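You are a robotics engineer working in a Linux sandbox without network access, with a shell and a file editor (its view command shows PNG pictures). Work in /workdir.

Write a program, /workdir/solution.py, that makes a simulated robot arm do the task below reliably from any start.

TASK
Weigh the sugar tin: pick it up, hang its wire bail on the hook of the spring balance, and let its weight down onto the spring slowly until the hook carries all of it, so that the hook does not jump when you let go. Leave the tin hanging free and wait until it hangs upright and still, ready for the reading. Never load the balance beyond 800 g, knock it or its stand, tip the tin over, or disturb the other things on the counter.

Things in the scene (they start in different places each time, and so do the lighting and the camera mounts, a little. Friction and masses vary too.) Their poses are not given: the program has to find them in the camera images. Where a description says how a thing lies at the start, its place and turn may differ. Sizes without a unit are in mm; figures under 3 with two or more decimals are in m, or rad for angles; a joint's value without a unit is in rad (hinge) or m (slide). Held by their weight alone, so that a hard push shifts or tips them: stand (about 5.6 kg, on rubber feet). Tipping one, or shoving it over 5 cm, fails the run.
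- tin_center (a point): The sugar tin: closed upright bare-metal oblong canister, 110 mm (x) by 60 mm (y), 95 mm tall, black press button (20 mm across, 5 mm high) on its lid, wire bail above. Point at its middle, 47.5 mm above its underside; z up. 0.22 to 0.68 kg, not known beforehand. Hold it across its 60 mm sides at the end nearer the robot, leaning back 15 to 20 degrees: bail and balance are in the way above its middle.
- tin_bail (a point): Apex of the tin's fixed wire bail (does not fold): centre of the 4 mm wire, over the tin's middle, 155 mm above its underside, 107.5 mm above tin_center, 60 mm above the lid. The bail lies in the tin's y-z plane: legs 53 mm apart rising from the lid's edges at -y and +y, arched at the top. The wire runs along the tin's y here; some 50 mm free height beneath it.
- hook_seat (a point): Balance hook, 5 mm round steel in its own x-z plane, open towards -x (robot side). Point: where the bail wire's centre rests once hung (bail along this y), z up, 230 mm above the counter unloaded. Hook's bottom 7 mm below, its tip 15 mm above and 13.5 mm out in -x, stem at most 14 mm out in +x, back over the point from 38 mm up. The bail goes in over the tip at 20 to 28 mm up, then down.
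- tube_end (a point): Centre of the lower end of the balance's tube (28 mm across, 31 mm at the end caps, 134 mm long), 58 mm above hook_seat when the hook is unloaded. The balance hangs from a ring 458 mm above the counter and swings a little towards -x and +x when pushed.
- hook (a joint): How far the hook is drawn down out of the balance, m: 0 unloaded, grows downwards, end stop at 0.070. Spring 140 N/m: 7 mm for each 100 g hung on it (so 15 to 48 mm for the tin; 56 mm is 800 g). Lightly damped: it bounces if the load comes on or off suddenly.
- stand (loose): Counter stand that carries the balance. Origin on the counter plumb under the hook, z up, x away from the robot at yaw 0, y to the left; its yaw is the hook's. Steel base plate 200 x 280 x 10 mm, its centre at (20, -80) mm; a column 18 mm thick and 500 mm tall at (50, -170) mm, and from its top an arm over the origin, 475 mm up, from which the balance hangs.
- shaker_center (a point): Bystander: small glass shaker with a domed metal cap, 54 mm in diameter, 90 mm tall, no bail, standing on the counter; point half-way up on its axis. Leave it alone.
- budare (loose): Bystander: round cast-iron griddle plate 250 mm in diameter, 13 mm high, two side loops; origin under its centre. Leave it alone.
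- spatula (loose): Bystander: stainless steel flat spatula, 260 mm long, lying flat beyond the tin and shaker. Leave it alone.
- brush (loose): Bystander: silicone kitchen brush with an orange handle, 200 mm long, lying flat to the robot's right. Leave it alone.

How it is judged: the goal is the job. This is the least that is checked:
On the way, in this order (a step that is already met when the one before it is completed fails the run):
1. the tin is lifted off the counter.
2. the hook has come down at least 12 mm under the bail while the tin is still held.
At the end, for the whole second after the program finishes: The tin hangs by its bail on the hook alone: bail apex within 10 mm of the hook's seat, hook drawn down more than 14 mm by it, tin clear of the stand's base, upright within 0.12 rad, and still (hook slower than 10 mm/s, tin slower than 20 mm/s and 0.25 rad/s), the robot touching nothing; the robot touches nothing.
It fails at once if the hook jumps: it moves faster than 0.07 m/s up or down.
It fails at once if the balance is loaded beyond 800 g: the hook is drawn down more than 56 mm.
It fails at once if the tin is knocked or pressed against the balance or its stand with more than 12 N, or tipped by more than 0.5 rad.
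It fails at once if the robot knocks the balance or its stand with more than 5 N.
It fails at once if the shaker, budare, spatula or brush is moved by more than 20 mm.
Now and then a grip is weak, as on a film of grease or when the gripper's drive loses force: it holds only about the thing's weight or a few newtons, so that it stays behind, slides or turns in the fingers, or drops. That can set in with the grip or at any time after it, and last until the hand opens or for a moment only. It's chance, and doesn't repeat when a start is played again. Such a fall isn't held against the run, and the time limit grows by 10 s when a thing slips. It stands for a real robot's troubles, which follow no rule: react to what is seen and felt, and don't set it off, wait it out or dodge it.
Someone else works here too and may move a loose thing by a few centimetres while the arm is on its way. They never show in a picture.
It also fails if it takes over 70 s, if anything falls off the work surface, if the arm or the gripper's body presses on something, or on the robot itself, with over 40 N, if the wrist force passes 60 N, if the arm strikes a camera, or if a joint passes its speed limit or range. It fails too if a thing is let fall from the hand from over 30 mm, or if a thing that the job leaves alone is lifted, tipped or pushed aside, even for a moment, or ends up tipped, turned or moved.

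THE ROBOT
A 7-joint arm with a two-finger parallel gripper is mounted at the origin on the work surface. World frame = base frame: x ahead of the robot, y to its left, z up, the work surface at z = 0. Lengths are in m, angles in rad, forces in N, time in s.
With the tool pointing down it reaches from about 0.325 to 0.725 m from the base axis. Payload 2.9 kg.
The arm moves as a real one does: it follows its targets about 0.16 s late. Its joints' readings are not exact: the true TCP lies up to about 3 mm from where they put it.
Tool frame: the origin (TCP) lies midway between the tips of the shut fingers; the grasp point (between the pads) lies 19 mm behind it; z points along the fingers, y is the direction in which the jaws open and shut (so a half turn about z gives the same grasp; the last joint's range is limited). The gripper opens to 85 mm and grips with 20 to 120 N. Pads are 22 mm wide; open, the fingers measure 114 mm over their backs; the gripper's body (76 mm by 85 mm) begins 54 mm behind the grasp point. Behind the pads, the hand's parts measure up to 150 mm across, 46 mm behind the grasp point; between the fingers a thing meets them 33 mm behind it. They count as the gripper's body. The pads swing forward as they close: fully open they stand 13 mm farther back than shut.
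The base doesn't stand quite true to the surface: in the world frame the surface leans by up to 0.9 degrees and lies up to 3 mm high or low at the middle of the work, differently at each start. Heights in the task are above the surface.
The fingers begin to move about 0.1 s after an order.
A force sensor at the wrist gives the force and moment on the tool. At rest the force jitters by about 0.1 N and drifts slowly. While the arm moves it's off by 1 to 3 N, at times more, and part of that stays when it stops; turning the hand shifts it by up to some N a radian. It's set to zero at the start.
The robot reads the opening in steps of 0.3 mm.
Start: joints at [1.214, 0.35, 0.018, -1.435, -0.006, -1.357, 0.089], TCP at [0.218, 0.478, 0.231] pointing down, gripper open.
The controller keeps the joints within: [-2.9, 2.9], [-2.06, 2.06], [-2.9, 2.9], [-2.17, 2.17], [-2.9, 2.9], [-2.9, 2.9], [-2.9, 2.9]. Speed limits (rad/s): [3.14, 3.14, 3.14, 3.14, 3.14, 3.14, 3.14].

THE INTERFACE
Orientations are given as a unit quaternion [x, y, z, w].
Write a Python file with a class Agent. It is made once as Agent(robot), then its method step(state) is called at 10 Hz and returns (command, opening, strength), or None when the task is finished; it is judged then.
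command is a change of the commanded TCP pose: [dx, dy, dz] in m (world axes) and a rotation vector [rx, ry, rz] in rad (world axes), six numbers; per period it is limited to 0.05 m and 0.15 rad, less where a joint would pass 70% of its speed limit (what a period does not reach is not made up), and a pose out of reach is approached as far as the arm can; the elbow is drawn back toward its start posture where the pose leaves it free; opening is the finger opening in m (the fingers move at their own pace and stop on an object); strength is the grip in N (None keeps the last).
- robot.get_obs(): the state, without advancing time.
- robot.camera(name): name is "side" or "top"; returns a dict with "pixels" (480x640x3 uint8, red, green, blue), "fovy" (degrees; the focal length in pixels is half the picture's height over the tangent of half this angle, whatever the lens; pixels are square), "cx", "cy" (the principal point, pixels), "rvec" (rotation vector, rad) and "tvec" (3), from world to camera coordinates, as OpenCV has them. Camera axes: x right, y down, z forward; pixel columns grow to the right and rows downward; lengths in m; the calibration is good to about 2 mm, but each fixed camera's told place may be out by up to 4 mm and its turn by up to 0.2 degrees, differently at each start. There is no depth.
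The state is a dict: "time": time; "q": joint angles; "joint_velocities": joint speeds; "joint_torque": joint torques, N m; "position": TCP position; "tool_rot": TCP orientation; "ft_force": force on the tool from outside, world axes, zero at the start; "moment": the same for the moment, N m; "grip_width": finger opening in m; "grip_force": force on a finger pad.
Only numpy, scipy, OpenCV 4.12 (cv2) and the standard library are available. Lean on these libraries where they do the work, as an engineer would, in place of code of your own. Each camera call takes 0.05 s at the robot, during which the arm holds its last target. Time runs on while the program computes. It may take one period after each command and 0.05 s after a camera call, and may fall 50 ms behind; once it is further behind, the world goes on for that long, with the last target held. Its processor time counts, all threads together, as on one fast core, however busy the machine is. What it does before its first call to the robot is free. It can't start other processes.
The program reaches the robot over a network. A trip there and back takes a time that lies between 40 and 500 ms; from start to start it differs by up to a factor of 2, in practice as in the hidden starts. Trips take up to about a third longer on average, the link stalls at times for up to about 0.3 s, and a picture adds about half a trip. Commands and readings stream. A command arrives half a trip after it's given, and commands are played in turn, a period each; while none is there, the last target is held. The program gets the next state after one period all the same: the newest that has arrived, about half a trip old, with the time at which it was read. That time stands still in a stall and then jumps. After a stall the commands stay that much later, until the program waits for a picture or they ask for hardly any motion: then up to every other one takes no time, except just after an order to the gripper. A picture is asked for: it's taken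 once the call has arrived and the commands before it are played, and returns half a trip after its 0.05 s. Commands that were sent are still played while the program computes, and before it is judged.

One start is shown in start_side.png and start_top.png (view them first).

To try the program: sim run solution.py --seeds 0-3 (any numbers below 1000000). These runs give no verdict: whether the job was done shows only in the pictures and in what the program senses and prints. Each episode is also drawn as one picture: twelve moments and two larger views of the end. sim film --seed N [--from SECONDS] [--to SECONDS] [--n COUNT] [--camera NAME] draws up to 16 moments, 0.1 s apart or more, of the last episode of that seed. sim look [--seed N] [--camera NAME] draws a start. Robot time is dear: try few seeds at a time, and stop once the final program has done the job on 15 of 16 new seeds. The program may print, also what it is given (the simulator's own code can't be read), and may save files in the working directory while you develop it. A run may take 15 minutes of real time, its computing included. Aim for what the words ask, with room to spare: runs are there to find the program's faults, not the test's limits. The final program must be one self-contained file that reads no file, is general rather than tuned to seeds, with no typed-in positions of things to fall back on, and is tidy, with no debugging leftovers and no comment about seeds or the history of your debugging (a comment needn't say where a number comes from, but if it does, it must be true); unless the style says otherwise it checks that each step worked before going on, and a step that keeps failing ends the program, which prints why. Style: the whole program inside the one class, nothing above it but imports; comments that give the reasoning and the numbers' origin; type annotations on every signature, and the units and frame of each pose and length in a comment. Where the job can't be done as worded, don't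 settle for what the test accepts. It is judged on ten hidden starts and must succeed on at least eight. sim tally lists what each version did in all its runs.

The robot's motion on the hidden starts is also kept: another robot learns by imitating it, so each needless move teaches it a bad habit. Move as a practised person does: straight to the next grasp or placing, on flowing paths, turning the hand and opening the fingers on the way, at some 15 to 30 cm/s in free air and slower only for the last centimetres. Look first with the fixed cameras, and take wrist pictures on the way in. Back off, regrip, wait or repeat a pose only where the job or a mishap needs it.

View /workdir/start_side.png

View /workdir/start_top.png

```bash
cd /workdir; ls -la; sim --help; nproc; python3 -V
```

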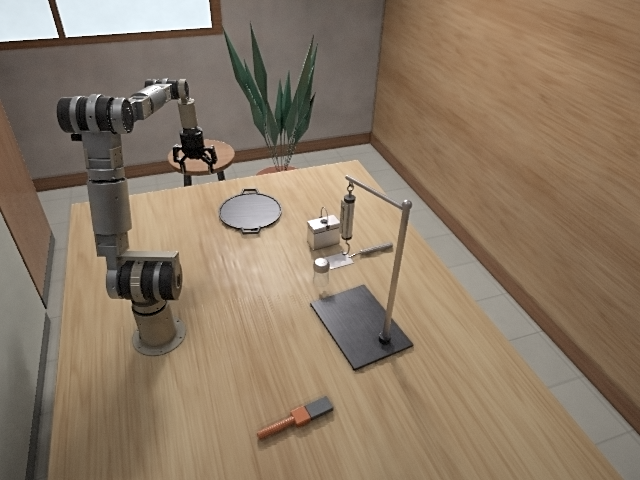

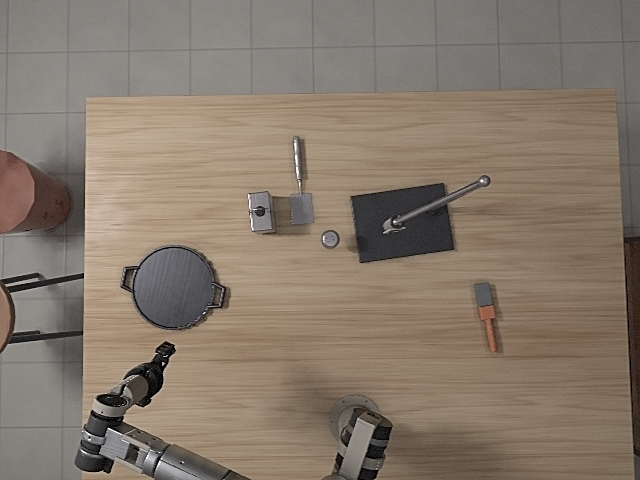

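```text
total 804
drwxr-xr-x  3 agent agent   4096 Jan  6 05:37 .
drwxr-xr-x 23 root  root    4096 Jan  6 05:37 ..
drwxr-xr-x  2 agent agent   4096 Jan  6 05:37 pics
-rw-r--r--  1 agent agent 399032 Jan  1  1970 start_side.png
-rw-r--r--  1 agent agent 408762 Jan  1  1970 start_top.png
usage: sim [-h] {run,look,film,tally} ...

positional arguments:
  {run,look,film,tally}

options:
  -h, --help            show this help message and exit
4
Python 3.13.15
```

```bash
cd /workdir; for c in run look film tally; do sim $c --help; done; sim tally; ls pics; python3 -c "import scipy,cv2,numpy;print(scipy.__version__,numpy.__version__)"; python3 -c "import matplotlib"
```

```text
usage: sim run [-h] [--seeds SEEDS] [--film] program

positional arguments:
  program

options:
  -h, --help     show this help message and exit
  --seeds SEEDS
  --film
usage: sim look [-h] [--seed SEED] [--camera CAMERA]

options:
  -h, --help       show this help message and exit
  --seed SEED
  --camera CAMERA
usage: sim film [-h] [--seed SEED] [--from START] [--to STOP] [--n N]
                [--camera CAMERA]

options:
  -h, --help       show this help message and exit
  --seed SEED
  --from START
  --to STOP
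  --n N
  --camera CAMERA
usage: sim tally [-h] [program]

positional arguments:
  program

options:
  -h, --help  show this help message and exit
no runs yet
1.16.1 2.3.5
Traceback (most recent call last):
  File "<string>", line 1, in <module>
    import matplotlib
ModuleNotFoundError: No module named 'matplotlib'
```

```bash
cd /workdir; mkdir -p data; cat > cap.py <<'E'
import numpy as np, pickle, time, os
class Agent:
    def __init__(s, robot):
        s.r=robot
    def step(s, st):
        d={'st':st}
        for n in ('side','top'):
            d[n]=s.r.camera(n)
        d['side2']=s.r.camera('side'); d['top2']=s.r.camera('top')
        print(st, s.r.get_obs()['time']); print({k:v for k,v in d['side'].items() if k!='pixels'});print({k:v for k,v in d['top'].items() if k!='pixels'})
        pickle.dump(d,open('data/c_%d.pkl'%time.time_ns(),'wb'))
        return None
E
time sim run cap.py --seeds 0-1; ls data pics; time sim look --seed 2; ls pics
```

```text
seed 0: ran (1.79 s)
  peaks (forces smoothed over 0.04 s; joint_speed as a share of its limit): {'wrist_N': 0.01, 'joint_speed': 0.0}
  printed:
    {'time': 0.0, 'q': array([ 1.21177550e+00,  3.54683650e-01,  2.22593726e-02, -1.43475599e+00,
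           -1.09354773e-03, -1.35570642e+00,  9.08713192e-02]), 'joint_velocities': array([-1.04219929e-03, -3.09787231e-04, -7.16342926e-04,  1.42575967e-03,
            2.20156399e-04,  7.97548342e-04,  7.57152248e-05]), 'joint_torque': array([-4.21903256e-01, -2.35393174e+01, -1.53878840e+00,  1.71912254e+01,
           -1.15731492e+00, -9.88157535e-02,  1.49751667e-02]), 'position': array([0.21564088, 0.47924635, 0.22819445]), 'tool_rot': array([ 0.84134086,  0.54049186, -0.00341637, -0.0015612 ]), 'ft_force': array([0., 0., 0.]), 'moment': array([-0.00348258, -0.00225266, -0.00523835]), 'grip_force': 0.0, 'grip_width': 0.085536} 0.4667
    {'fovy': 52.89749016463396, 'cx': 315.312319383792, 'cy': 233.41713199084194, 'rvec': array([ 2.19805617, -0.37934737,  0.19412094]), 'tvec': array([-0.47419284,  0.29295712,  1.4176806 ])}
    {'fovy': 52.48812251743154, 'cx': 317.79199426527987, 'cy': 236.52508073007886, 'rvec': array([ 2.17953754, -2.19295021,  0.06265087]), 'tvec': array([0.07592405, 0.53623673, 1.38392353])}
seed 1: ran (1.78 s)
  peaks (forces smoothed over 0.04 s; joint_speed as a share of its limit): {'wrist_N': 0.21, 'joint_speed': 0.01}
  printed:
    {'time': 0.0, 'q': array([ 1.21803518,  0.34982497,  0.02231806, -1.44125622, -0.00593699,
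           -1.35575963,  0.09078629]), 'joint_velocities': array([-7.92802559e-03, -1.34171018e-03, -3.47414167e-03,  9.21839907e-05,
           -1.27847767e-03, -5.20112366e-05,  8.42070503e-05]), 'joint_torque': array([-7.06820714e-01, -3.47768853e+01, -1.25716324e+00,  1.22668407e+01,
           -2.33664420e+00,  5.50406116e-02,  1.47555584e-02]), 'position': array([0.21316669, 0.47772437, 0.22854101]), 'tool_rot': array([ 0.83931357,  0.54364071, -0.00260281,  0.00086411]), 'ft_force': array([0., 0., 0.]), 'moment': array([ 0.00516926, -0.01182702,  0.00349914]), 'grip_force': 0.0, 'grip_width': 0.085536} 0.4667
    {'fovy': 52.89749016463396, 'cx': 315.312319383792, 'cy': 233.41713199084194, 'rvec': array([ 2.20973617, -0.42731709,  0.16050523]), 'tvec': array([-0.45602403,  0.31938466,  1.42178358])}
    {'fovy': 52.48812251743154, 'cx': 317.79199426527987, 'cy': 236.52508073007886, 'rvec': array([ 2.16880347, -2.21314084,  0.06656417]), 'tvec': array([0.09641682, 0.53414549, 1.40685364])}
2 run
data:
c_1799213904605865353.pkl
c_1799213904629394810.pkl

pics:
picture: /workdir/pics/look_1.png
look_1.png

real	0m3.904s
user	0m0.025s
sys	0m0.008s

real	0m2.049s
user	0m0.022s
sys	0m0.016s
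```

```bash
cd /workdir; rm data/*; sed -i "/print/d" cap.py; sed -i "s/        pickle.dump.*/        n=time.time_ns(); print(n); pickle.dump(d,open('data\/c_%d.pkl'%n,'wb'))/" cap.py; sim run cap.py --seeds 0-11 > cap.log; python3 - <<'E'
import re,os,pickle,cv2,numpy as np
t=open('cap.log').read()
for s,n in re.findall(r'seed (\d+):.*?printed:\s+(\d+)',t,re.S): os.rename(f'data/c_{n}.pkl',f'data/s{s}.pkl')
for cam in ('side','top'):
    ims=[pickle.load(open(f'data/s{s}.pkl','rb'))[cam]['pixels'][...,::-1] for s in range(12)]
    cv2.imwrite(f'pics/all_{cam}.png',np.vstack([np.hstack(ims[i:i+3]) for i in range(0,12,3)]))
E
grep ran cap.log
```

View /workdir/pics/all_side.png

View /workdir/pics/all_top.png

```text
seed 0: ran (1.79 s)
seed 1: ran (1.78 s)
seed 2: ran (1.75 s)
seed 3: ran (1.84 s)
seed 4: ran (1.77 s)
seed 5: ran (1.94 s)
seed 6: ran (1.82 s)
seed 7: ran (1.78 s)
seed 8: ran (1.77 s)
seed 9: ran (1.75 s)
seed 10: ran (1.77 s)
seed 11: ran (1.82 s)
```

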